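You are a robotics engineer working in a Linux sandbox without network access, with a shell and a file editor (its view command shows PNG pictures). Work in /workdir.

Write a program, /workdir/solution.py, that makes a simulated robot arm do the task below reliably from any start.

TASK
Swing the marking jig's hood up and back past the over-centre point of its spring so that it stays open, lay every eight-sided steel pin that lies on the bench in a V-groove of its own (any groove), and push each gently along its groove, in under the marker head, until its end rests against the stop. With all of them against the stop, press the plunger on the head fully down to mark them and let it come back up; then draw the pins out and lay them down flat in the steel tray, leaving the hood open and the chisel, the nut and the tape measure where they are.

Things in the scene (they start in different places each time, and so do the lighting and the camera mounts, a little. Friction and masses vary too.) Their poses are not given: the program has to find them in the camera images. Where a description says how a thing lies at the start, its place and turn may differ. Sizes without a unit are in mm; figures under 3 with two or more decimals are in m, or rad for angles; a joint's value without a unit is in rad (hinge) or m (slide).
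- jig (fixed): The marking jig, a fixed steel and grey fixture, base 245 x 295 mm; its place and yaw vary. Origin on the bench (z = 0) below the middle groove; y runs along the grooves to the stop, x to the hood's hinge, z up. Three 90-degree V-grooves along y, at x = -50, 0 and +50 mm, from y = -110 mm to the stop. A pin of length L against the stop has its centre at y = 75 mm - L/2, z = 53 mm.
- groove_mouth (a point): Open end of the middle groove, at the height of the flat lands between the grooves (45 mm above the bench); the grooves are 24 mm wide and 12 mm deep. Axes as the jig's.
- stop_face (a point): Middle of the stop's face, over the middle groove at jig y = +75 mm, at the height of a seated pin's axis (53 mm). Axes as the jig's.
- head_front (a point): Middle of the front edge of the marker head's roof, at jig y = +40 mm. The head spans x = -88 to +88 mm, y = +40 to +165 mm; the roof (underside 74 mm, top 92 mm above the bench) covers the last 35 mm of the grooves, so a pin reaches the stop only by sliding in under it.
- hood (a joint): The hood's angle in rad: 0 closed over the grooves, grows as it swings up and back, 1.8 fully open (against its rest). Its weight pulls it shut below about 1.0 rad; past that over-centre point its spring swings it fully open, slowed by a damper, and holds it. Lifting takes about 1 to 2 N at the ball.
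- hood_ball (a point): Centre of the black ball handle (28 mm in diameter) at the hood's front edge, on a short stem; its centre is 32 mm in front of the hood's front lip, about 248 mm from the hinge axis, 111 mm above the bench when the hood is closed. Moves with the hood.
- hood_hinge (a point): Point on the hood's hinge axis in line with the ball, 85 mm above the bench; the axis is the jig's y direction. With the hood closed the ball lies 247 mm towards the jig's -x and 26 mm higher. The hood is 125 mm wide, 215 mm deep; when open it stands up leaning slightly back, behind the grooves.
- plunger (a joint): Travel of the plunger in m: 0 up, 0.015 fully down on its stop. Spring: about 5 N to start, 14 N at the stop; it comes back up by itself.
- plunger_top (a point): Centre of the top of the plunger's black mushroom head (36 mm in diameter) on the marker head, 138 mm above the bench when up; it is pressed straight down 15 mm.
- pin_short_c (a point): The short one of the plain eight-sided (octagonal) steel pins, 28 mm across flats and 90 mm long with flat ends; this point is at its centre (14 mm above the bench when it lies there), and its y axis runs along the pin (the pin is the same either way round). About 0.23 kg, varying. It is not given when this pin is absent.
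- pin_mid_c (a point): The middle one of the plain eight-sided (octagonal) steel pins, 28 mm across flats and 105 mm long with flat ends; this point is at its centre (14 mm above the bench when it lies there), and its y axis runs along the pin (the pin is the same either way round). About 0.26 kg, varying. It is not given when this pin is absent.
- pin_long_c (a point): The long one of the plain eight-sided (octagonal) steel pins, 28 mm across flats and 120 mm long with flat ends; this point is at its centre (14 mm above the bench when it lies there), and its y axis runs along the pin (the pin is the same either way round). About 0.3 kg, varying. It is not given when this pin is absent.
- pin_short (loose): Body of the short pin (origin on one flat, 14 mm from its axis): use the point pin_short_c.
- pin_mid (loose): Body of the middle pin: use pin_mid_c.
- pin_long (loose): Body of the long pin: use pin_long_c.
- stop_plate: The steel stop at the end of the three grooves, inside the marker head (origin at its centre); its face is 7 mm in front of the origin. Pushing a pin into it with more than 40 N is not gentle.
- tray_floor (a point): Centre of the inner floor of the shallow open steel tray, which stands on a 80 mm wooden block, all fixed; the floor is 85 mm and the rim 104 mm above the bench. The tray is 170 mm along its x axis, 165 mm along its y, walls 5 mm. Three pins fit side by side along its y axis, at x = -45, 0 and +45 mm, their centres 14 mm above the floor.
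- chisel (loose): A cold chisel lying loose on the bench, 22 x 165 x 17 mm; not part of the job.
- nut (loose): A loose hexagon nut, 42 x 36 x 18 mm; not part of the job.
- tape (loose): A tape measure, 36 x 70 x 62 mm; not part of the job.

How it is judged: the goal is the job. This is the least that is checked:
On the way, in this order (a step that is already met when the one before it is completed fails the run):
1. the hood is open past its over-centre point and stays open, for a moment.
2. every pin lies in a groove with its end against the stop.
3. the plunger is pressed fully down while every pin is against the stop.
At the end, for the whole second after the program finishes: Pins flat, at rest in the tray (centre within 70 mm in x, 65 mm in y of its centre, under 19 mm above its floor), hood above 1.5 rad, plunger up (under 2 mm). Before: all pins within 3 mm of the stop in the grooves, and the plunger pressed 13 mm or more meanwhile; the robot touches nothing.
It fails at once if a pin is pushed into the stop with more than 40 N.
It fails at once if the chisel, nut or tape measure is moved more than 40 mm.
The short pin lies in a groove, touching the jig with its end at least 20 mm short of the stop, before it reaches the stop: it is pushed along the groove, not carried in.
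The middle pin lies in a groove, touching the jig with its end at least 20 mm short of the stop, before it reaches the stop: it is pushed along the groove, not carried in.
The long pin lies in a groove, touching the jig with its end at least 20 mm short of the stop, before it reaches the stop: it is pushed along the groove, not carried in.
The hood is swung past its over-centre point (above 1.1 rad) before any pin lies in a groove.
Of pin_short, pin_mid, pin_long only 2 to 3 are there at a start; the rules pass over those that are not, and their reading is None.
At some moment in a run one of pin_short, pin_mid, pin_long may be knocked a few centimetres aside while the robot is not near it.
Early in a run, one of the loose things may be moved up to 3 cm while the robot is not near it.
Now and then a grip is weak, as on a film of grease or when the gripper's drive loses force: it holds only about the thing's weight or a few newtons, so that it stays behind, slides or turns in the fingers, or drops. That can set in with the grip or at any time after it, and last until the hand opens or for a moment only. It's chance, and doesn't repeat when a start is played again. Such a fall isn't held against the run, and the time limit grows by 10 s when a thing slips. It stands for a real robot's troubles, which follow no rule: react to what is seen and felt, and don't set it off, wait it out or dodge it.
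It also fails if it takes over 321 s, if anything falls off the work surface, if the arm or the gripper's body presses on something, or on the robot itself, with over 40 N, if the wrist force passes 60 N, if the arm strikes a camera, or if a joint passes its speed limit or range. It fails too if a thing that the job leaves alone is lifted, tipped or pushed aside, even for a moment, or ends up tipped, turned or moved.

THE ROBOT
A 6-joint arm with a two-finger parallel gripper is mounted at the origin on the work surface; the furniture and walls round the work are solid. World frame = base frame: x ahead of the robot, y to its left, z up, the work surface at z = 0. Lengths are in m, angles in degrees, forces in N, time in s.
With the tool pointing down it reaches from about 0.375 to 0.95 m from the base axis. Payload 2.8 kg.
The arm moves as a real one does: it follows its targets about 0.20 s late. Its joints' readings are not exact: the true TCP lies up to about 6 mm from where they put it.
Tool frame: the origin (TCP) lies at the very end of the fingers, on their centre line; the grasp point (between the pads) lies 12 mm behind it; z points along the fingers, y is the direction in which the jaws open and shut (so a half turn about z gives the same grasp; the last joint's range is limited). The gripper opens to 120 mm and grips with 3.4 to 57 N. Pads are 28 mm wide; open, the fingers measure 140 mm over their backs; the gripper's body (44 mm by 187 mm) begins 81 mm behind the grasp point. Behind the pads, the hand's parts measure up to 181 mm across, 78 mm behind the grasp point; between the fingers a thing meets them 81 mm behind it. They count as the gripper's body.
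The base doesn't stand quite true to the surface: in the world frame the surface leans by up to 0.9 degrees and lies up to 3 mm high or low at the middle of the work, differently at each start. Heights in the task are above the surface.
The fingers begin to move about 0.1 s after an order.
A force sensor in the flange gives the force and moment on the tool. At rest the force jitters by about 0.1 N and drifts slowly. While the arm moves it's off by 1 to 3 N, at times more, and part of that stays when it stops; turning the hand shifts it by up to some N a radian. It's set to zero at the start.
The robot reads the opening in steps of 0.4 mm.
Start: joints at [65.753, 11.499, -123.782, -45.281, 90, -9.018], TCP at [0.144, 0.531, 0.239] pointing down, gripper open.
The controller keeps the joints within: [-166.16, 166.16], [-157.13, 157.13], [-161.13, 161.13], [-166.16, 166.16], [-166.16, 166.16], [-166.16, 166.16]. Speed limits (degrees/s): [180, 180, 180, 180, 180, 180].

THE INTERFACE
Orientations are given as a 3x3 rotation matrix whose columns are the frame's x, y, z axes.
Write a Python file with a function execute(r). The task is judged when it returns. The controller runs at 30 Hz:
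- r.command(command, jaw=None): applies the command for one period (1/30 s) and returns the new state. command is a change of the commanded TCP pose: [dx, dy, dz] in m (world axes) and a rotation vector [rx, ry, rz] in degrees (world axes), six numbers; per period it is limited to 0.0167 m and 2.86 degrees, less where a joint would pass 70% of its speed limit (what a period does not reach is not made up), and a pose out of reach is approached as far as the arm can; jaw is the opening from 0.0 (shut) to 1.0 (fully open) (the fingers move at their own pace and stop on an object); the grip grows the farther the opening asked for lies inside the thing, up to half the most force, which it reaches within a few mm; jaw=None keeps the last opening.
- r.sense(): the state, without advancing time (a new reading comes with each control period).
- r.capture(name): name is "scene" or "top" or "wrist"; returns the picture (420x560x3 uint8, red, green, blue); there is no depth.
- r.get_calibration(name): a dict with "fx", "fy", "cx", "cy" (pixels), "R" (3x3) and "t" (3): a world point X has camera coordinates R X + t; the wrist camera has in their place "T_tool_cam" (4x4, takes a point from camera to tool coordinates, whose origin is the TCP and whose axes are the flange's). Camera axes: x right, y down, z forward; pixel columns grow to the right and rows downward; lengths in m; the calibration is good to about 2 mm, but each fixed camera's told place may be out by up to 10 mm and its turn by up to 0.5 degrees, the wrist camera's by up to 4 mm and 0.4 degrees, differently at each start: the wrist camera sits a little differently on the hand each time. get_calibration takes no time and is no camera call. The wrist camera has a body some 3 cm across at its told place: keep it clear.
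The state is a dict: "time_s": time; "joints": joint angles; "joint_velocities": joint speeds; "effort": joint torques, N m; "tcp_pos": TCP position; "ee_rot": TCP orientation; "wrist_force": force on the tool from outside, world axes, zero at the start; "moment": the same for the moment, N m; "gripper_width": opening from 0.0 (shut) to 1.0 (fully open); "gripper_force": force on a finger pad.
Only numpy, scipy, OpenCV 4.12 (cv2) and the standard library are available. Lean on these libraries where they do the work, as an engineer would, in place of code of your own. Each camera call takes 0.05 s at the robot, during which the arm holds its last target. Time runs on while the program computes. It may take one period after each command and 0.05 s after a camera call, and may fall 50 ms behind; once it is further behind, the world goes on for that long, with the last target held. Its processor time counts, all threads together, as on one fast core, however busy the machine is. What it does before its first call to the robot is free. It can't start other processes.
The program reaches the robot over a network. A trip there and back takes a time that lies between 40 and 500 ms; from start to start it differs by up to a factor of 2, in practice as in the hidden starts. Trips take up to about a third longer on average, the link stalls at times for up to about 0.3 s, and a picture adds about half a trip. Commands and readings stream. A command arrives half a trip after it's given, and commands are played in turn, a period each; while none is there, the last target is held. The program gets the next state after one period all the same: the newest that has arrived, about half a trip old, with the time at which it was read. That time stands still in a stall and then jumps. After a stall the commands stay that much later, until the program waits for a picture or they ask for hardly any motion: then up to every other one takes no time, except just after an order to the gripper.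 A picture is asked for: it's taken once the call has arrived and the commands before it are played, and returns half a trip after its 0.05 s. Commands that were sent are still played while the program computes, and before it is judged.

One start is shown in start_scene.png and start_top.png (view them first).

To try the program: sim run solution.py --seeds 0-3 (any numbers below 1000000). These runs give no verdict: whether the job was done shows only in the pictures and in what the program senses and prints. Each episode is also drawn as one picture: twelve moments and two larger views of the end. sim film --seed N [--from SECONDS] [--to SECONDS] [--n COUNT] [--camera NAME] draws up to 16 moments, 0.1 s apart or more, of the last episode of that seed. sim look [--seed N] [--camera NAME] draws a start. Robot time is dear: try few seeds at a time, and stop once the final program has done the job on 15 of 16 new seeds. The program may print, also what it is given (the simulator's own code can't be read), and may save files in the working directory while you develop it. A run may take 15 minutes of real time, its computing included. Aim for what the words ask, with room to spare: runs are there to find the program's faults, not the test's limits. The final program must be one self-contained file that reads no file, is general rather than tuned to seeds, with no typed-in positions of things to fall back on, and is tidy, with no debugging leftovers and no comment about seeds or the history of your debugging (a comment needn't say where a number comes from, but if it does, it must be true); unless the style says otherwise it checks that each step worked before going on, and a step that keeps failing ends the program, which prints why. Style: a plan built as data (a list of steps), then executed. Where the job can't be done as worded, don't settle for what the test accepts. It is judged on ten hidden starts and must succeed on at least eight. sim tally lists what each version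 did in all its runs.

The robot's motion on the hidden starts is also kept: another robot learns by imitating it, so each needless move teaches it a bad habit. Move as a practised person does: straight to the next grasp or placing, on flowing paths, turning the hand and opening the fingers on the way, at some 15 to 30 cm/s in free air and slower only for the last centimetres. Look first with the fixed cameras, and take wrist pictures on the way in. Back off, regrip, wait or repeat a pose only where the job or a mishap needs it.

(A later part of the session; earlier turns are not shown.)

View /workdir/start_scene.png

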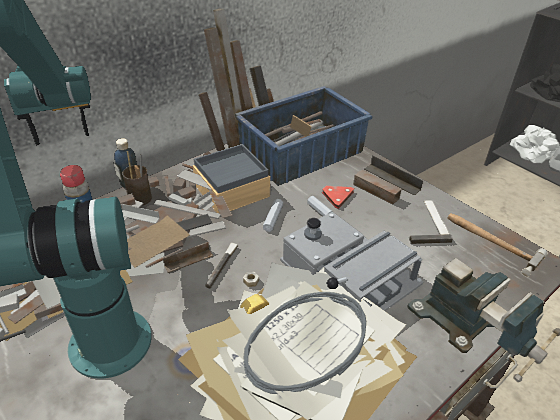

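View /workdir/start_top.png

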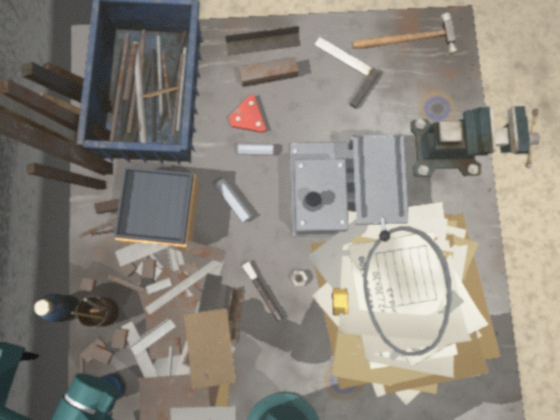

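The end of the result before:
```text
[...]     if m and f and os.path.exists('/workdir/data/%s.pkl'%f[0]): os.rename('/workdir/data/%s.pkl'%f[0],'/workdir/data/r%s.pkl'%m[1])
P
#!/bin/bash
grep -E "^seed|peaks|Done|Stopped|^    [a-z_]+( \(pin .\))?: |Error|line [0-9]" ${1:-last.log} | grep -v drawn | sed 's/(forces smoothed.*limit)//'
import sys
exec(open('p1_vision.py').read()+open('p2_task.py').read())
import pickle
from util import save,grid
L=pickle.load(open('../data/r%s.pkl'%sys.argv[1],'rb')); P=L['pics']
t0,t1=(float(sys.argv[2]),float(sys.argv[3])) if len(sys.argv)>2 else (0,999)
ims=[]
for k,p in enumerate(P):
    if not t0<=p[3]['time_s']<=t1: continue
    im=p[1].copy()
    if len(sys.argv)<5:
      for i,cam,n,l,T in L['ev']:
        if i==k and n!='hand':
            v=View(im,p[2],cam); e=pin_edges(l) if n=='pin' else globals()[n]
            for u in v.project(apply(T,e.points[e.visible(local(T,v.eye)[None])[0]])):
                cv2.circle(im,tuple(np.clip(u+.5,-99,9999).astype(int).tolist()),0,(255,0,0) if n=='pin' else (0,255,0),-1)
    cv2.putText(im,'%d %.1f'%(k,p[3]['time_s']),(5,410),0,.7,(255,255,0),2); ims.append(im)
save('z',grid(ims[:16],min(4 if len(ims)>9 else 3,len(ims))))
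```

```bash
cd /workdir/dev && cat ../data/r31.log | cut -c1-220; python3 show.py 31 0 40
```

View /workdir/pics/z.png

```text
seed 31: ran (59.71 s, 2.52 s of it while the program computed)
  peaks (forces smoothed over 0.04 s; joint_speed as a share of its limit): {'wrist_N': 51.93, 'joint_speed': 0.45}
  printed:
    run_1799218490030
       0.0   align SHUT_JIG [ 606.4 -205.6    0.    -0.    -0.    -0.8] 0.79 cpu 0.23
       0.0   align TRAY [534.3 286.1   0.    0.   -0.   -4.5] 0.81 cpu 0.02
       0.0   align CRATE [664.5 221.7   0.    0.   -0.   -3.6] 0.82 cpu 0.02
       0.0 init 3 cpu 1.06
       4.7   align SHUT_JIG [ 590.1 -209.3   -3.1    0.4   -0.3   -0.5] 0.77 cpu 0.12
       4.7 survey_jig done ()
      10.4   hood 1.6
      10.4 open_hood done ()
      13.8   pins 1 0.83 [451.   37.3  12.7   0.1  -0.1  61.1] 90 cpu 0.21
      13.8   grasp (array([  0.,   0.,  -4.,   0.,   0., 180.]), np.float64(0.042)) cpu 0.00
      16.0 take done (0,)
      16.0   route 3 cpu 0.09
      18.7   align pin [ 639.6 -225.7  136.6    1.     0.8  -90.6] 0.77 cpu 0.19
      18.7   grip [-0.2 -0.1 -5.9  0.7 -0.4  0. ]
      18.7   align OPEN_JIG [ 590.3 -207.5   -1.8    0.4   -0.2   -0.5] 0.61 cpu 0.02
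      20.9   feel [ 50.  -16.6  48.3] [-6.5 -0.8  4.8]
      21.2 lay_in_groove done (0,)
      24.5   feel [ 50.1 -28.8  50.2] [ -1.3 -11.4  -1.7]
      24.5 push_to_stop done (0,)
      27.5   pins 1 0.77 [592.5  80.8  14.3  -0.1  -0.   13.1] 105 cpu 0.11
      27.5   grasp (array([ 0.,  0., -4., -0.,  0.,  0.]), np.float64(0.042)) cpu 0.00
      29.6 take done (1,)
      29.6   route 3 cpu 0.11
      32.6   align pin [ 590.2 -231.   136.8    0.2    0.1  -90.5] 0.75 cpu 0.43
      32.6   grip [ 0.3 -0.  -4.9  0.1  0.2  0.1]
      32.6   align OPEN_JIG [ 590.2 -207.4   -0.2    0.3   -0.2   -0.5] 0.54 cpu 0.02
      35.3   feel [  0.1 -23.5  47.2] [-6.4 -0.7  4.7]
      35.6 lay_in_groove done (1,)
      39.0   feel [  0.1 -43.6  50.1] [ -1.3 -10.5  -0.7]
      39.0 push_to_stop done (1,)
      41.9   align CRATE [648.6 214.2  -0.1   0.4  -0.3  -3.4] 0.33 cpu 0.16
      41.9   pins 1 0.88 [724.8 151.1  16.7   0.   -0.  167.1] 120 cpu 0.02
      41.9   grasp (array([  0.,  42.,  -4.,   5.,   0., 180.]), np.float64(0.12)) cpu 0.03
    take (pin 3): the hand met something on its way.
      44.4   pins 1 0.83 [724.5 149.8  18.1  -0.    0.6 167.1] 120 cpu 0.71
      44.4 search done 
      46.0   align CRATE [654.5 213.3   0.3   0.4  -0.3  -3.3] 0.30 cpu 0.10
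      46.0   pins 1 0.81 [724.8 150.7  17.3   0.1   0.2 167.1] 120 cpu 0.05
      46.0   grasp (array([  0.,  42.,  -4.,   5.,   0., 180.]), np.float64(0.12)) cpu 0.06
    take (pin 3): the hand met something on its way.
      48.3   pins 1 0.86 [724.2 149.8  18.9  -0.    2.  167.1] 120 cpu 1.01
      48.3 search done 
      49.9   align CRATE [644.6 214.3   0.    0.4  -0.3  -3.5] 0.32 cpu 0.20
      49.9   pins 1 0.83 [725.1 150.8  17.    0.1   0.  167.2] 120 cpu 0.06
      49.9   grasp (array([  0.,  42.,  -4.,   5.,   0., 180.]), np.float64(0.12)) cpu 0.07
    take (pin 3): the hand met something on its way.
      52.2   pins 1 0.87 [724.1 149.8  18.3  -0.    0.9 167.1] 120 cpu 0.89
      52.2 search done 
      53.8   align CRATE [640.4 211.8   0.6   0.4  -0.3  -3.2] 0.30 cpu 0.17
      53.8   pins 1 0.79 [725.2 150.6  17.3   0.1   0.1 167.2] 120 cpu 0.05
      53.8   grasp (array([ -0.,  42.,  -4.,   5.,   0., 180.]), np.float64(0.12)) cpu 0.06
    take (pin 3): the hand met something on its way.
      56.1   pins 1 0.84 [723.8 149.9  16.2   0.   -1.6 167.2] 120 cpu 0.89
      56.1 search done 
      57.6   align CRATE [636.6 214.7   0.4   0.4  -0.3  -3.4] 0.31 cpu 0.08
      57.6   pins 1 0.85 [724.9 150.7  16.4   0.   -0.  167.1] 120 cpu 0.05
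      57.6   grasp (array([ -0.,  42.,  -4.,   5.,   0., 180.]), np.float64(0.12)) cpu 0.05
    take (pin 3): the hand met something on its way.
    Stopped: this step failed 5 times.
seed 3 drawn, picture: /workdir/pics/film_84_3.png
seed 13 drawn, picture: /workdir/pics/film_84_13.png
seed 14 drawn, picture: /workdir/pics/film_84_14.png
seed 31 drawn, picture: /workdir/pics/film_84_31.png
4 run
```

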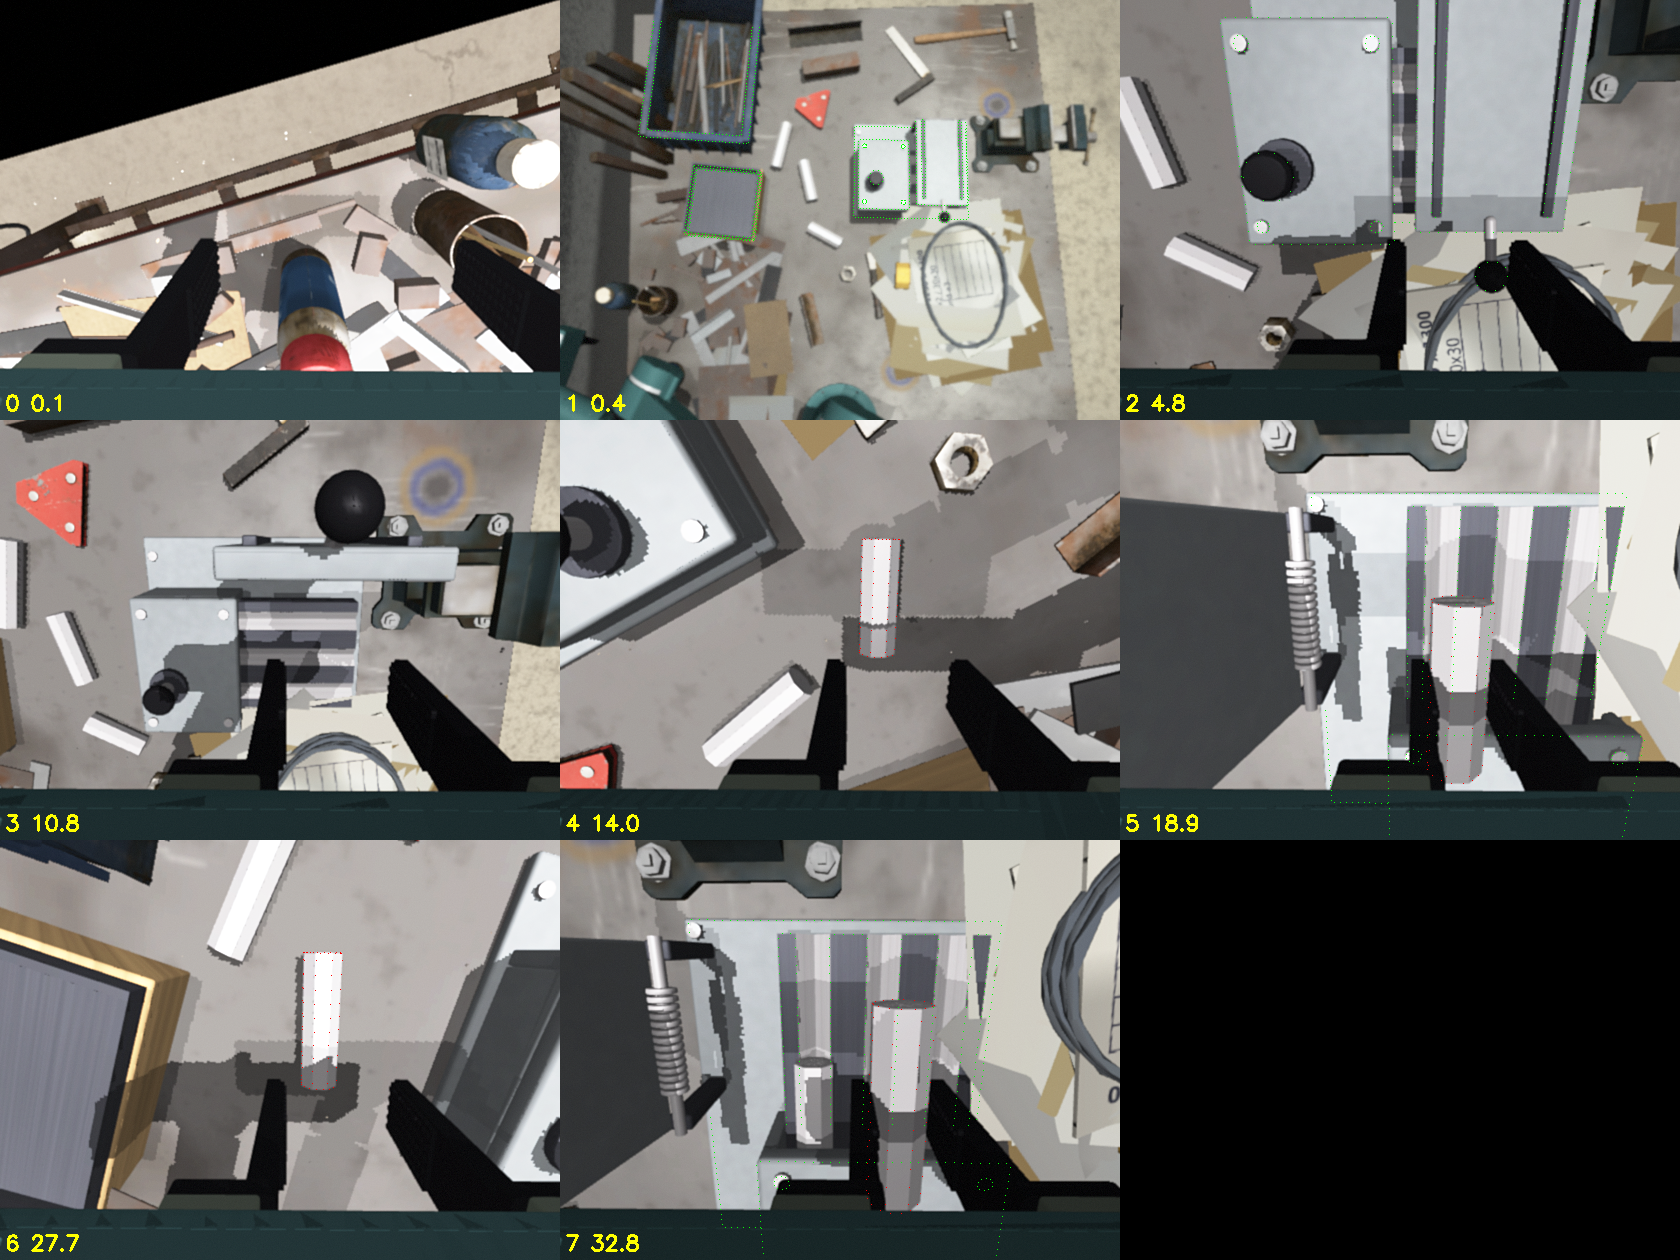

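```bash
cd /workdir/dev && python3 show.py 31 40 50; cat > bump.py <<'E'
import sys,pickle,numpy as np
from scipy.spatial.transform import Rotation
np.set_printoptions(precision=1,suppress=True,linewidth=200)
L=pickle.load(open('../data/r%s.pkl'%sys.argv[1],'rb')); t0,t1=map(float,sys.argv[2:4]); k=int(sys.argv[4]) if len(sys.argv)>4 else 1
for c,j,s in L['states'][::k]:
    if t0<=s['time_s']<=t1:
        print('%.2f'%s['time_s'],np.array(s['tcp_pos'])*1e3,Rotation.from_matrix(np.array(s['ee_rot'])@np.diag([1,-1,-1])).as_euler('xyz',degrees=True),'F',np.array(s['wrist_force']),'M',np.array(s['moment']).round(2)*10,'w %.0f g %.0f'%(s['gripper_width']*120,s['gripper_force']), '' if j is None else 'J%.0f'%(j*120))
E
python3 bump.py 31 42 44
```

View /workdir/pics/z.png

```text
42.22 [662.6 157.3 118.3] [  0.    0.  -12.5] F [-0.6 -2.6  0.3] M [-0.2  0.2  0.5] w 52 g 0 J120
42.25 [662.6 157.4 118.3] [  0.    0.  -12.5] F [-0.5 -2.3  0.6] M [-0.1  0.2  0.5] w 52 g 0 
42.28 [662.7 157.4 118.3] [  0.    0.  -12.5] F [-1.  -2.5  0.6] M [-0.2  0.3  0.5] w 52 g 0 
42.32 [662.7 157.5 118.3] [  0.    0.  -12.4] F [-0.8 -2.5  0.8] M [-0.2  0.3  0.4] w 52 g 0 
42.35 [662.7 157.5 118.2] [  0.    0.  -12.4] F [-1.  -2.   0.8] M [-0.   0.3  0.4] w 52 g 0 
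42.38 [662.7 157.5 118.2] [  0.    0.  -12.4] F [-1.1 -2.3  0.8] M [-0.   0.2  0.4] w 53 g 0 
42.42 [662.7 157.6 118.2] [  0.    0.  -12.4] F [-0.8 -1.9  0.9] M [-0.   0.2  0.4] w 58 g 0 
42.45 [662.8 157.6 118.2] [  0.    0.  -12.4] F [-1.1 -2.3  0.7] M [-0.1  0.4  0.5] w 65 g 0 
42.48 [662.9 157.6 118.2] [  0.    0.  -12.4] F [-0.9 -2.7  0.7] M [-0.1  0.4  0.5] w 74 g 0 
42.52 [663.1 157.6 118.1] [  0.   -0.  -12.4] F [-0.8 -2.8  0.6] M [-0.3  0.4  0.4] w 83 g 0 
42.55 [663.4 153.4 118. ] [ -0.8  -0.3 -12.1] F [-14.3 -21.2  14.3] M [-26.3  26.5   8.7] w 92 g 10 
42.58 [663.7 148.6 117.8] [ -1.3  -0.4 -11.9] F [-24.1 -31.3  20.2] M [-39.4  43.4  13. ] w 101 g 14 
42.62 [664.7 144.1 117.4] [ -1.8  -0.5 -11.7] F [-34.5 -42.2  30.6] M [-52.6  61.3  20.2] w 110 g 21 
42.65 [665.6 141.7 116.4] [ -1.7  -0.4 -11.7] F [-32.3 -38.2  26. ] M [-50.   57.4  19.5] w 115 g 20 
42.68 [667.6 140.4 114.8] [ -1.5  -0.4 -11.8] F [-27.7 -33.8  21.9] M [-43.8  47.6  17. ] w 117 g 18 
42.72 [669.7 139.9 112.7] [ -1.   -0.3 -11.8] F [-27.  -30.1  21.6] M [-34.9  47.   18.1] w 118 g 17 
42.75 [671.6 139.6 110.7] [ -0.5  -0.2 -12.2] F [-13.5 -21.7  11.7] M [-25.   23.8  10.4] w 119 g 10 
42.78 [672.3 139.3 109.7] [ -0.4  -0.2 -12.4] F [ -5.5 -19.4   7.4] M [-22.   11.4   5.1] w 120 g 8 
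42.82 [672.2 138.9 110.2] [ -0.7  -0.3 -12.5] F [  1.3 -18.7  -4. ] M [-30.6  -1.8  -1.4] w 120 g 8 
42.85 [672.3 138.7 110.6] [ -1.   -0.4 -12.4] F [  1.5 -19.   -3.4] M [-30.8  -1.5  -0.6] w 120 g 8 
42.88 [671.8 138.4 111.1] [ -1.3  -0.5 -12.7] F [  7.8 -17.4  -9.2] M [-30.8 -12.9  -5.7] w 120 g 7 
42.92 [671.2 138.2 112.1] [ -1.6  -0.7 -12.7] F [  8.7 -18.5 -10.2] M [-34.7 -14.2  -6.1] w 120 g 8 
42.95 [670.6 138.1 113.2] [ -1.9  -0.8 -12.7] F [  9.  -19.6 -11.1] M [-37.5 -14.6  -6.2] w 120 g 8 
42.98 [670.2 138.1 113.9] [ -2.   -0.9 -12.7] F [ 10.  -19.7 -11. ] M [-37.9 -16.1  -6.8] w 120 g 9 
43.02 [669.8 138.1 114.3] [ -2.1  -0.9 -12.7] F [  9.8 -19.7 -11.1] M [-38.  -16.9  -7.3] w 120 g 8 
43.05 [669.5 138.1 114.7] [ -2.2  -1.  -12.7] F [ 10.4 -19.2 -12. ] M [-38.8 -18.3  -7.5] w 120 g 9 
43.08 [669.3 138.1 115. ] [ -2.3  -1.  -12.7] F [ 10.8 -19.9 -12.4] M [-39.2 -18.9  -7.7] w 120 g 9 
43.12 [669.2 138.1 115.1] [ -2.3  -1.  -12.7] F [ 10.1 -20.4 -11.5] M [-38.9 -18.3  -7.5] w 120 g 9 
43.15 [669.1 138.1 115.3] [ -2.3  -1.  -12.7] F [  9.8 -20.2 -11.4] M [-39.  -17.9  -7.2] w 120 g 9 
43.18 [669.  138.1 115.4] [ -2.4  -1.  -12.8] F [ 10.6 -20.4 -12.5] M [-39.3 -19.4  -7.9] w 120 g 9 
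43.22 [668.9 138.1 115.4] [ -2.4  -1.  -12.7] F [ 10.2 -20.2 -11.5] M [-39.1 -17.6  -7.2] w 120 g 8 
43.25 [668.9 138.1 115.5] [ -2.4  -1.  -12.7] F [  9.6 -20.4 -11.5] M [-39.  -16.7  -7. ] w 120 g 8 
43.28 [668.9 138.  115.6] [ -2.4  -1.  -12.7] F [ 10.3 -20.3 -11.4] M [-39.2 -17.4  -7.2] w 120 g 8 
43.32 [668.8 138.1 115.6] [ -2.4  -1.  -12.7] F [ 10.  -20.9 -11. ] M [-39.  -17.1  -6.8] w 120 g 8 
43.35 [668.6 138.1 115.7] [ -2.4  -1.  -12.7] F [ 10.  -20.3 -11.8] M [-38.9 -17.1  -7. ] w 120 g 8 
43.38 [668.4 138.1 116. ] [ -2.4  -1.  -12.7] F [  9.9 -20.3 -12. ] M [-38.9 -17.1  -6.6] w 120 g 8 
43.42 [668.  138.2 116.4] [ -2.4  -0.9 -12.7] F [  9.4 -20.  -11.5] M [-38.8 -15.2  -6.2] w 120 g 8 
43.45 [667.4 138.2 117. ] [ -2.4  -0.8 -12.7] F [  7.5 -20.1 -11.5] M [-38.7 -13.3  -5.5] w 120 g 8 
43.48 [666.6 138.3 117.9] [ -2.5  -0.7 -12.6] F [  7.1 -19.5 -12.7] M [-38.9 -11.3  -4.7] w 120 g 8 
43.52 [665.6 138.5 119.2] [ -2.5  -0.5 -12.6] F [  5.3 -19.2 -12.5] M [-38.7  -8.3  -3.5] w 120 g 8 J110
43.55 [664.5 138.6 121. ] [ -2.6  -0.3 -12.5] F [  3.  -18.9 -13.9] M [-38.5  -5.   -2.2] w 120 g 8 
43.58 [663.4 138.9 123.3] [ -2.6  -0.2 -12.5] F [  1.1 -19.1 -14.3] M [-37.7  -2.2  -0.9] w 120 g 8 
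43.62 [662.5 139.1 126.1] [ -2.6  -0.  -12.4] F [  0.8 -17.1 -12.9] M [-36.2   0.   -0.2] w 120 g 7 
43.65 [661.6 139.4 129.3] [ -2.6   0.1 -12.4] F [  0.2 -16.3 -11.9] M [-34.8   0.7   0.3] w 120 g 7 
43.68 [661.  139.8 132.7] [ -2.5   0.3 -12.3] F [ -0.7 -15.2 -11.1] M [-32.1   2.8   0.9] w 120 g 6 
43.72 [661.5 142.1 137.1] [ -2.1   0.4 -12.2] F [ -2.8 -10.1  -8.6] M [-20.5   4.1   1.5] w 115 g 4 
43.75 [663.2 143.7 142.9] [ -1.9   0.3 -11.9] F [ -1.9 -10.6  -7.1] M [-20.    4.9   1.8] w 113 g 4 
43.78 [665.5 144.6 149.1] [ -1.6   0.3 -11.8] F [-3.4 -8.2 -5.2] M [-15.8   4.9   1.7] w 111 g 3 
43.82 [668.7 145.1 155.5] [ -1.2   0.2 -11.8] F [-1.9 -5.5 -2.5] M [-9.   3.2  1.3] w 111 g 2 
43.85 [672.4 146.2 162.5] [ -0.6   0.  -11.8] F [-0.3 -1.3  0.4] M [2.4 0.2 0.5] w 110 g 0 
43.88 [676.3 145.5 169.7] [ -0.4  -0.2 -11.7] F [-0.3 -2.2  0.4] M [ 0.2 -0.4  0.5] w 110 g 0 
43.92 [679.5 144.1 175.8] [ -0.3  -0.4 -11.7] F [-0.4 -1.2  1. ] M [-0.  -0.3  0.3] w 110 g 0 
43.95 [682.2 142.2 180.7] [ -0.2  -0.4 -11.7] F [-0.2 -2.4  1.2] M [-0.3 -0.3  0.4] w 110 g 0 
43.98 [684.  140.4 184.5] [ -0.1  -0.4 -11.7] F [ 0.1 -2.2 -0.2] M [-0.7 -0.2  0.3] w 110 g 0
```

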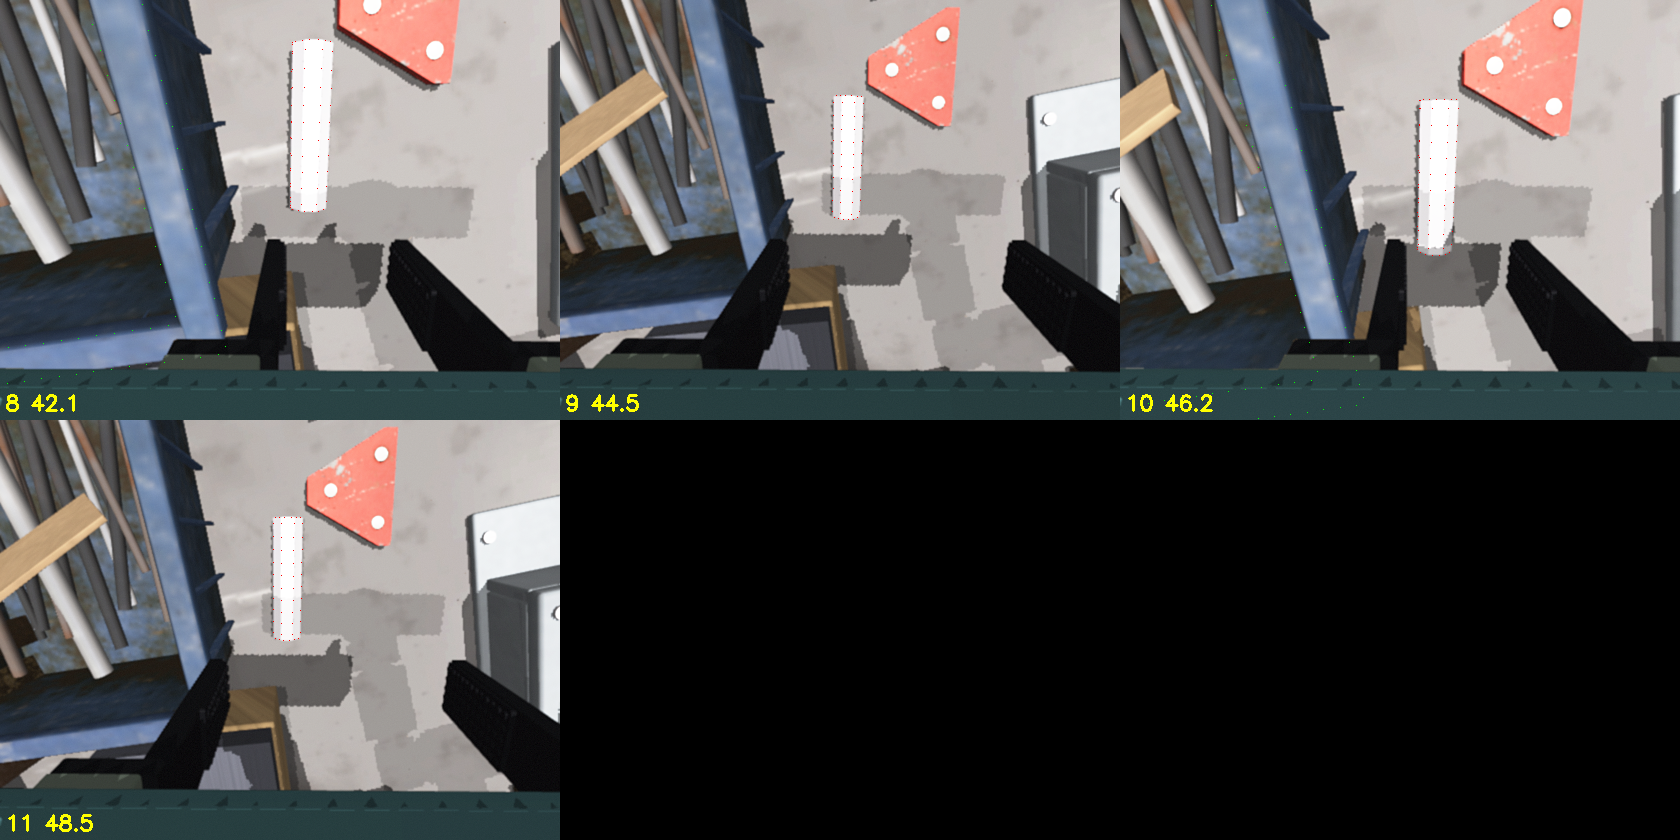

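```bash
cd /workdir/dev && cat ../data/r13.log | cut -c1-200 | sed -n 1,200p | grep -v "^$" | tail -n +20 | head -60; echo; cat ../data/r3.log | cut -c1-200 | tail -n +38 | head -50; cat ../data/r14.log | cut -c1-200
```

```text
      22.6   align OPEN_JIG [ 589.2 -159.2   -2.9   -0.     0.3   -4.1] 0.59 cpu 0.02
      25.6   feel [ 49.9 -17.3  49.1] [0.3 2.1 4.4]
      26.0 lay_in_groove done (0,)
      29.5   feel [ 50.3 -28.6  50. ] [ 4.6 -7.9 -1.9]
      29.5 push_to_stop done (0,)
      29.5   route 3 cpu 0.11
      32.6   align CRATE [650.6 212.8  -6.7  -0.    0.4  -3.4] 0.50 cpu 0.40
      32.6   pins 1 0.72 [607.9 214.3  12.7   0.1   0.1 140.6] 105 cpu 0.04
      32.6   grasp (array([  0.,  30.,  -4.,   0., -15., 180.]), np.float64(0.102)) cpu 0.12
      35.3 take done (1,)
      35.3   route 3 cpu 0.10
      38.1   align pin [ 588.1 -181.   134.    -1.3    0.5  -93.9] 0.74 cpu 0.25
      38.1   grip [ -0.2   0.1  -3.2  -0.9 -15.5  -0.1]
      38.1   align OPEN_JIG [ 589.  -158.6   -2.4    0.1    0.2   -4.2] 0.51 cpu 0.01
      41.2   feel [  0.4 -25.1  48.5] [0.5 3.5 3.2]
      41.6 lay_in_groove done (1,)
    push_to_stop (pin 2): the hand met something on its way.
      44.4   pins 1 -0.07 [ 628.8 -294.8   18.9   -0.1    7.1  176.3] 120 cpu 1.65
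      44.4   pins 1 0.38 [ 615.7 -176.9   51.8    0.3  -21.6   86.3] 120; 0.35 [ 587.9 -169.9   49.9    0.4  -14.1   85.6] 120 cpu 0.56
      44.4   pins 1 0.13 [ 693.4 -230.8   32.3    0.2    7.7   85.1] 105; 0.02 [ 508.7 -144.8   26.3    0.   -20.8   86.9] 105 cpu 0.44
      44.4   pins 1 0.40 [ 605.3 -206.1   68.6   -0.2    6.9   85.8] 120; 0.28 [ 587.5 -179.3   83.4    0.2  -21.3   86.4] 105 cpu 0.38
      44.4   pins 1 0.04 [641.7 -45.2 117.4   0.   -0.2 174.6] 105 cpu 0.34
      48.2   pins 1 0.11 [478.3 214.1  57.4  -0.4   9.2 171.8] 105 cpu 0.51
      48.2   pins 1 0.37 [574.8   4.6  95.9   0.1   4.3 177.3] 105; 0.32 [655.6   9.3 103.4   0.2  21.  174.8] 105 cpu 0.64
      48.2   pins 1 0.24 [754.1 200.5  75.2  -0.    9.8  -0.3] 120 cpu 0.60
      48.2   pins 1 0.36 [746.4 191.9 117.9  -0.   -0.2  11.5] 120; 0.33 [586.4   6.4 108.6   0.1   5.5 178.2] 120 cpu 0.73
      51.6   pins 1 0.21 [ 586.1 -288.2   16.2    0.1   -9.6   -0.7] 120 cpu 0.59
      51.6   pins 1 0.37 [ 609.  -169.4   59.3    0.1  -10.2   86.3] 105; 0.33 [ 568.8 -166.4   57.1   -0.4  -19.5   85.2] 105 cpu 0.60
      51.6   pins 1 0.31 [ 605.1 -194.5   92.    -0.     9.6   83.8] 120; 0.28 [ 569.3 -175.    92.3   -0.2  -18.9   84.8] 105 cpu 0.57
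      51.6   pins 1 0.21 [ 584.8 -286.4   25.8   -0.1  -10.5    0.3] 120; 0.01 [ 664.6 -216.2   30.6   -0.2   13.8   82.7] 120 cpu 0.41
      51.6   pins 1 0.39 [ 607.9 -172.2   70.7   -0.1  -10.    87.3] 105; 0.32 [ 568.6 -170.4   73.9    0.5  -19.4   85.5] 105 cpu 0.46
      55.5   pins 1 0.42 [417.6 439.2  12.8  -0.    2.3   0.2] 120 cpu 0.64
      55.5   pins 1 0.38 [419.5 420.6  51.7  -0.    1.3   0.8] 105; 0.27 [534.6 269.4  53.9  -0.1   7.2  80.2] 105 cpu 0.56
      55.5   pins 1 0.57 [468.8 283.7 100.7  -0.1  18.9 170.8] 105; 0.51 [416.1 261.6  98.4  -0.1 -17.1 171.3] 120 cpu 0.57
      55.5   pins 1 0.45 [529.9 276.1  32.5  -0.5  10.6  78.6] 120; 0.37 [422.2 430.8  30.3   0.    1.5   0.2] 120 cpu 0.55
      55.5   pins 1 0.21 [534.  279.4  72.5  -0.1   7.   80.4] 120 cpu 0.52
      55.5   pins 1 0.56 [458.  256.6 120.6   0.1  19.1 171.3] 105; 0.56 [466.  284.  108.8  -0.1  18.6 170.9] 105 cpu 0.62
      55.5 search done 
      59.0   pins 1 0.40 [463.5 279.5  94.2  -0.    1.4 173.3] 120 cpu 0.23
      59.0   pins 1 0.46 [462.2 257.6  98.3   0.   -2.2 170.6] 105; 0.46 [478.6 382.7  98.2   0.   -0.2 171.2] 120 cpu 0.32
    take (pin 2): the pin is not where it was.
      60.6   pins 1 0.32 [474.2 409.2  19.2  -0.   -0.2 159.5] 120 cpu 0.61
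      60.6   pins 1 0.42 [331.4 311.3  51.7  -0.   -0.6  80.5] 120; 0.32 [425.2 416.1  48.9   0.2  11.5   0.9] 120 cpu 0.48
      60.6   pins 1 0.59 [466.7 286.1 103.5  -0.    0.  170.9] 105; 0.58 [485.2 379.1 104.3  -0.    1.1 170.7] 105 cpu 0.64
      60.6   pins 1 0.27 [470.9 415.5  24.    0.   -1.3  -0.2] 120 cpu 0.60
      60.6   pins 1 0.55 [477.2 377.5 110.9   0.    0.7 170.8] 120; 0.54 [466.6 257.4 110.8   0.    0.7 171.2] 105 cpu 0.70
      60.6 search done 
      62.6   pins 1 0.42 [464.6 280.1 103.8  -0.  -19.7 168. ] 105 cpu 0.24
      62.6   pins 1 0.51 [478.  381.2 106.6   0.1   0.7 171. ] 120; 0.42 [462.1 259.  106.1  -0.   -1.2 167.8] 105 cpu 0.40
      62.6   grasp (array([  0.,  -6.,  -4.,   0.,   0., 180.]), np.float64(0.05)) cpu 0.01
    take (pin 2): the fingers did not close on it.
      67.5   pins 1 0.38 [328.6 364.5   7.2   0.   -1.6  79.4] 120; 0.04 [497.  426.3  13.7  -0.   10.7 113.7] 105 cpu 0.73
      67.5   pins 1 0.32 [333.5 334.3  50.8  -0.    0.4  85.6] 120; 0.23 [411.2 418.6  47.3  -0.2 -11.8 171.9] 105 cpu 0.70
      67.5   pins 1 0.52 [446.9 389.6 104.1  -0.3 -20.5 171.9] 120; 0.43 [471.8 285.   96.1   0.    2.  172.1] 105 cpu 0.72
      67.5   pins 1 0.38 [343.  360.5  33.6  -0.   -0.1  80.1] 120 cpu 0.63
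      67.5   pins 1 0.11 [533.4 273.1  76.1  -0.1  -9.5  81.6] 105 cpu 0.58
      67.5   pins 1 0.51 [455.2 388.8 116.6  -0.2 -22.7 171.6] 105 cpu 0.71
      67.5 search done 
      69.6   pins 1 0.51 [435.1 390.7  98.3   0.2 -22.3 170.6] 120; 0.50 [469.8 377.3 111.3  -0.1   6.7 173.3] 120 cpu 0.20
      69.6   grasp (array([  0.,   0.,  -4.,   0.,   0., 180.]), np.float64(0.038)) cpu 0.00

      47.6   align pin [ 550.4 -217.7  136.7   -0.1   -0.5  -88.7] 0.28 cpu 0.58
      47.6   align pin [ 550.9 -226.7  128.6    2.2  -18.6  -88.8] 0.36 cpu 0.67
      47.6   grip [-16.    0.   -0.2   0.    0.    0. ]
      47.6   align OPEN_JIG [ 550.1 -199.5   -3.9   -0.1   -0.6    1.2] 0.49 cpu 0.01
      51.4   feel [  0.5 -40.1  48.4] [-4.2 -1.8  1.9]
      51.7 lay_in_groove done (2,)
      55.1   feel [  0.2 -43.1  50.3] [ -0.5 -10.3  -2.5]
      55.1 push_to_stop done (2,)
      58.3   feel [-19.5 124.7 136.8] [-4.7 -1.   5. ]
      60.7   feel [-19.2 124.7 121.9] [-13.6   1.6  18.4]
      60.8 mark done ()
      60.8   grasp (array([ 8.,  0., -4.,  0.,  0.,  0.]), np.float64(0.038)) cpu 0.01
    draw_out (pin 1): the hand met something on its way.
      64.5   pins 1 0.47 [ 570.3 -199.6   46.9   -0.    -7.5   90.2] 90; 0.09 [ 605.7 -262.2   48.4    0.1   -8.6   92.5] 90 cpu 0.51
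      64.5   pins 1 0.19 [647.7 -96.   96.5  -0.2 -18.3  93.6] 90; 0.07 [ 512.8 -209.3   99.     0.1   -9.    92.4] 90 cpu 0.61
      64.5   pins 1 0.16 [657.  -74.9  19.7  -0.2 -11.7  91. ] 90 cpu 0.62
      64.5   pins 1 0.32 [ 572.  -201.5   69.5   -0.2  -19.2   90.7] 90; 0.30 [ 543.3 -206.2   80.3    0.1  -11.6   89.7] 90 cpu 0.65
      64.5   pins 1 0.02 [492.4 -67.9 107.3  -0.   -0.4   9.5] 90; 0.01 [ 750.6 -147.6  119.6    0.1    1.2   15. ] 90 cpu 0.62
      67.5   pins 1 0.17 [595.6 -25.7  50.9  -0.    0.2  -1.1] 90 cpu 0.60
      67.5   pins 1 0.64 [436.8 171.2  91.6  -0.2 -14.9 174.7] 90 cpu 0.73
      67.5   pins 1 0.15 [589.6 -25.9  24.9  -0.3  20.3  -0.9] 90 cpu 0.48
      67.5   pins 1 0.20 [594.5 -20.6  80.1  -0.1   0.5   1.2] 90; 0.01 [493.1 142.3  82.1   0.1  -9.9  83.7] 90 cpu 0.57
      67.5   pins 1 0.56 [451.  161.5 106.1  -0.4 -13.1 173.2] 90; 0.52 [447.1 119.  107.   -0.6 -11.6 177.5] 90 cpu 0.66
      67.5 search done 
      70.9   pins 1 0.56 [441.2 175.3  97.8  -0.   -0.9 173.7] 90 cpu 0.24
      70.9   grasp (array([  0.,   0.,  -4.,   0.,   0., 180.]), np.float64(0.038)) cpu 0.00
    draw_out (pin 1): the fingers did not close on it.
      75.3   pins 1 0.30 [454.4 314.4  16.5  -0.   -0.3 174.4] 90; 0.21 [365.6 309.3  15.5   0.   -3.5   4.8] 90 cpu 0.88
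      75.3   pins 1 0.33 [299.  198.8  57.5  -0.   -0.4  84.1] 90 cpu 0.70
      75.3   pins 1 0.58 [440.3 171.7  95.7  -0.   -0.1 173.5] 90 cpu 0.44
      75.3   pins 1 0.37 [453.3 296.6  19.4  -0.    2.4 174.1] 90; 0.19 [365.  309.7  16.7   0.    2.6 177.3] 90 cpu 0.47
      75.3   pins 1 0.27 [301.3 170.5  72.5   0.    8.4  87.2] 90 cpu 0.60
      75.3   pins 1 0.43 [449.4 258.7 112.4   0.1  -0.9 174.6] 90; 0.26 [392.9 140.1 115.4   0.  -22.6 176.9] 90 cpu 0.71
      75.3 search done 
      77.3   pins 1 0.48 [440.1 165.1  89.7   0.   -2.  175.7] 90 cpu 0.28
      77.3   pins 1 0.56 [439.1 153.6  92.7  -0.   -2.  176.1] 90 cpu 0.30
      77.3   grasp (array([ -0.,  12.,  -4.,   0.,   0., 180.]), np.float64(0.062)) cpu 0.01
    draw_out (pin 1): the fingers did not close on it.
      82.1   pins 1 0.25 [450.5 294.9  15.6  -0.1 -12.5   0.4] 90 cpu 0.95
      82.1   pins 1 0.34 [454.5 306.7  43.7  -0.    1.6 173.1] 90; 0.20 [297.  179.   47.4   0.   -9.5  68.9] 90 cpu 0.58
      82.1   pins 1 0.54 [405.4 172.7 104.2  -0.  -12.2 174.6] 90 cpu 0.69
      82.1   pins 1 0.38 [452.6 295.2  31.1   0.   -0.4 174.5] 90 cpu 0.36
      82.1   pins 1 0.36 [296.4 172.3  67.8   0.    1.7  84.7] 90 cpu 0.58
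      82.1   pins 1 0.61 [437.1 140.3 110.3  -0.   -0.  173.3] 90 cpu 0.68
      82.1 search done 
      84.2   pins 1 0.47 [443.3 142.5 115.7   0.   -1.4 176.8] 90 cpu 0.23
      84.2   pins 1 0.53 [438.8 141.8 113.6   0.   -0.2 173.4] 90 cpu 0.28
      84.2   grasp (array([  0.,  -0.,  -4.,   0.,   0., 180.]), np.float64(0.038)) cpu 0.00
    draw_out (pin 1): the fingers did not close on it.
      88.7   pins 1 0.31 [297.3 168.9  48.2  -0.1  20.2  98.8] 90 cpu 0.49
seed 14: ran (107.41 s, 2.05 s of it while the program computed)
  peaks (forces smoothed over 0.04 s; joint_speed as a share of its limit): {'wrist_N': 30.6, 'joint_speed': 0.62}
  printed:
    run_1799218489532
       0.0   align SHUT_JIG [ 592.  -181.7    0.    -0.    -0.     6.4] 0.73 cpu 0.21
       0.0   align TRAY [522.3 319.9   0.    0.   -0.    4.7] 0.76 cpu 0.02
       0.0   align CRATE [647.8 227.6  -0.   -0.    0.   -3.1] 0.87 cpu 0.02
       0.0 init 2 cpu 0.97
       4.8   align SHUT_JIG [ 587.1 -193.8   -2.6    0.1    0.2    5.9] 0.73 cpu 0.13
       4.8 survey_jig done ()
      10.8   hood 1.62
      10.8 open_hood done ()
      15.4   pins 2 0.72 [435.1 157.   10.9   0.   -0.2 170.5] 90 cpu 0.92
      15.4 find_covered_pins done ()
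      17.8   pins 1 0.43 [433.8 157.   13.2   0.   -0.2 169. ] 90 cpu 0.23
      17.8   pins 1 0.41 [434.  157.1  15.5   0.   -0.2 169.2] 90; 0.01 [459.3  74.4  15.5   0.    0.1  23.6] 120 cpu 0.35
      17.8   pins 3 0.57 [434.6 157.1  11.    0.   -0.2 170.3] 90 cpu 0.24
      17.8   grasp (array([  0.,   0.,  -3.,  10.,   0., 180.]), np.float64(0.06)) cpu 0.03
      20.4 take done (0,)
      23.5   align pin [ 542.1 -243.2  133.8   -9.1    0.1  -84.1] 0.74 cpu 0.19
      23.5   grip [-1.3  0.2 -1.7 -8.9 -0.   0. ]
      23.5   align OPEN_JIG [ 587.2 -192.4   -0.8    0.     0.2    6. ] 0.66 cpu 0.02
      26.6   feel [-49.8 -47.5  49.4] [-1.9  2.4  4.8]
      27.0 lay_in_groove done (0,)
      33.2   feel [-49.7 -28.4  50.3] [ 1.5 -6.4 -2.5]
      33.2 push_to_stop done (0,)
      36.0   pins 1 0.89 [636.6  59.6  11.8   0.1   0.   23.4] 120 cpu 0.23
      36.0   grasp (array([  0.,  -0.,  -4.,   0.,   0., 180.]), np.float64(0.042)) cpu 0.00
      38.4 take done (1,)
      38.4   route 3 cpu 0.09
      41.2   align pin [ 593.  -243.   138.8   -0.3    0.1  -84. ] 0.59 cpu 0.27
      41.2   align pin [ 590.7 -223.5  136.6    0.7    0.3  -84.1] 0.68 cpu 0.83
      41.2   grip [20.1 -0.  -6.  -0.1 -0.   0.1]
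      41.2   align OPEN_JIG [ 587.2 -192.7   -0.3    0.1    0.1    6. ] 0.55 cpu 0.02
      43.1   feel [  0.  -11.9  50.9] [-3.3  1.6  4.5]
      43.5 lay_in_groove done (1,)
      47.2   feel [  0.  -58.2  50. ] [ 1.7 -6.1 -2. ]
      47.2 push_to_stop done (1,)
      50.2   align CRATE [648.9 213.2  -3.    0.    0.3  -3.4] 0.30 cpu 0.21
      50.2   pins 1 0.83 [610.4 170.3  10.8   0.   -0.1 170.9] 105 cpu 0.05
      50.2   grasp (array([  0.,   0.,  -4.,  10.,   0., 180.]), np.float64(0.042)) cpu 0.02
      52.7 take done (2,)
      52.7   route 3 cpu 0.10
      55.6   align pin [ 639.6 -209.7  136.7   -9.     0.6  -84. ] 0.70 cpu 0.13
      55.6   grip [-0.9  0.1 -3.3 -9.  -0.5  0.1]
      55.6   align OPEN_JIG [ 587.2 -192.7   -0.8    0.1    0.1    5.9] 0.55 cpu 0.02
      58.2   feel [ 50.2 -24.7  49.2] [-2.5  2.3  3.6]
      58.6 lay_in_groove done (2,)
      62.1   feel [ 50.1 -43.4  50.1] [ 1.8 -6.6 -1.4]
      62.1 push_to_stop done (2,)
      65.4   feel [-19.5 124.6 136.1] [-3.   1.5  5. ]
      68.0   feel [-19.2 124.4 121.2] [-12.5   3.8  18.9]
      68.1 mark done ()
      68.1   grasp (array([ 8.,  0., -4., -0.,  0.,  0.]), np.float64(0.038)) cpu 0.01
      71.1 take done (0,)
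      71.1 draw_out done (0,)
      75.0   align pin [567.5 308.6 160.    0.    0.1 -85.8] 0.78 cpu 0.16
      75.0   grip [-5.7  0.  -2.5  0.3 -0.   0.1]
      75.0   align TRAY [528.4 302.8   1.3  -0.2   0.3   3.6] 0.71 cpu 0.05
      79.1   feel ('tray', array([46.4, -5.7, 91. ])) [-0.5  0.2  4.2]
      79.4 lay_in_tray done (0,)
      79.4   grasp (array([ 0.,  0., -4., -0.,  0.,  0.]), np.float64(0.038)) cpu 0.00
      83.5 take done (1,)
      83.5 draw_out done (1,)
      87.4   align pin [484.7 300.5 166.    0.2  -0.1 -86.4] 0.75 cpu 0.10
      87.4   grip [-0.8 -0.  -4.7  0.5 -0.1  0. ]
      91.3   feel ('tray', array([-43.9,  -1. ,  89.1])) [-0.9  0.6  2.6]
      91.6 lay_in_tray done (1,)
      91.6   grasp (array([ 0., -0., -4., -0.,  0.,  0.]), np.float64(0.038)) cpu 0.00
      91.6   route 3 cpu 0.14
      95.7 take done (2,)
      95.7 draw_out done (2,)
      99.6   align pin [529.9 299.4 166.1   0.7  -0.2 -86.4] 0.67 cpu 0.16
      99.6   grip [ 3.2 -0.1 -5.   1.   0.  -0.1]
     103.3   feel ('tray', array([ 1.2,  3. , 89.3])) [-0.7  0.1  2.6]
     103.7 lay_in_tray done (2,)
     105.2   align pin [576.1 305.3  97.9  -0.2  -1.3 -86.8] 0.90 cpu 0.20
     105.2   align pin [487.2 300.5  97.2  -0.3  -0.9 -86.3] 0.78 cpu 0.01
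     105.2   align pin [531.7 302.9  99.8  -0.3  -0.3 -86.5] 0.82 cpu 0.01
     105.2   hood 1.8
     105.2 inspect done ()
    Done: 3 pins marked and laid in the tray.
```

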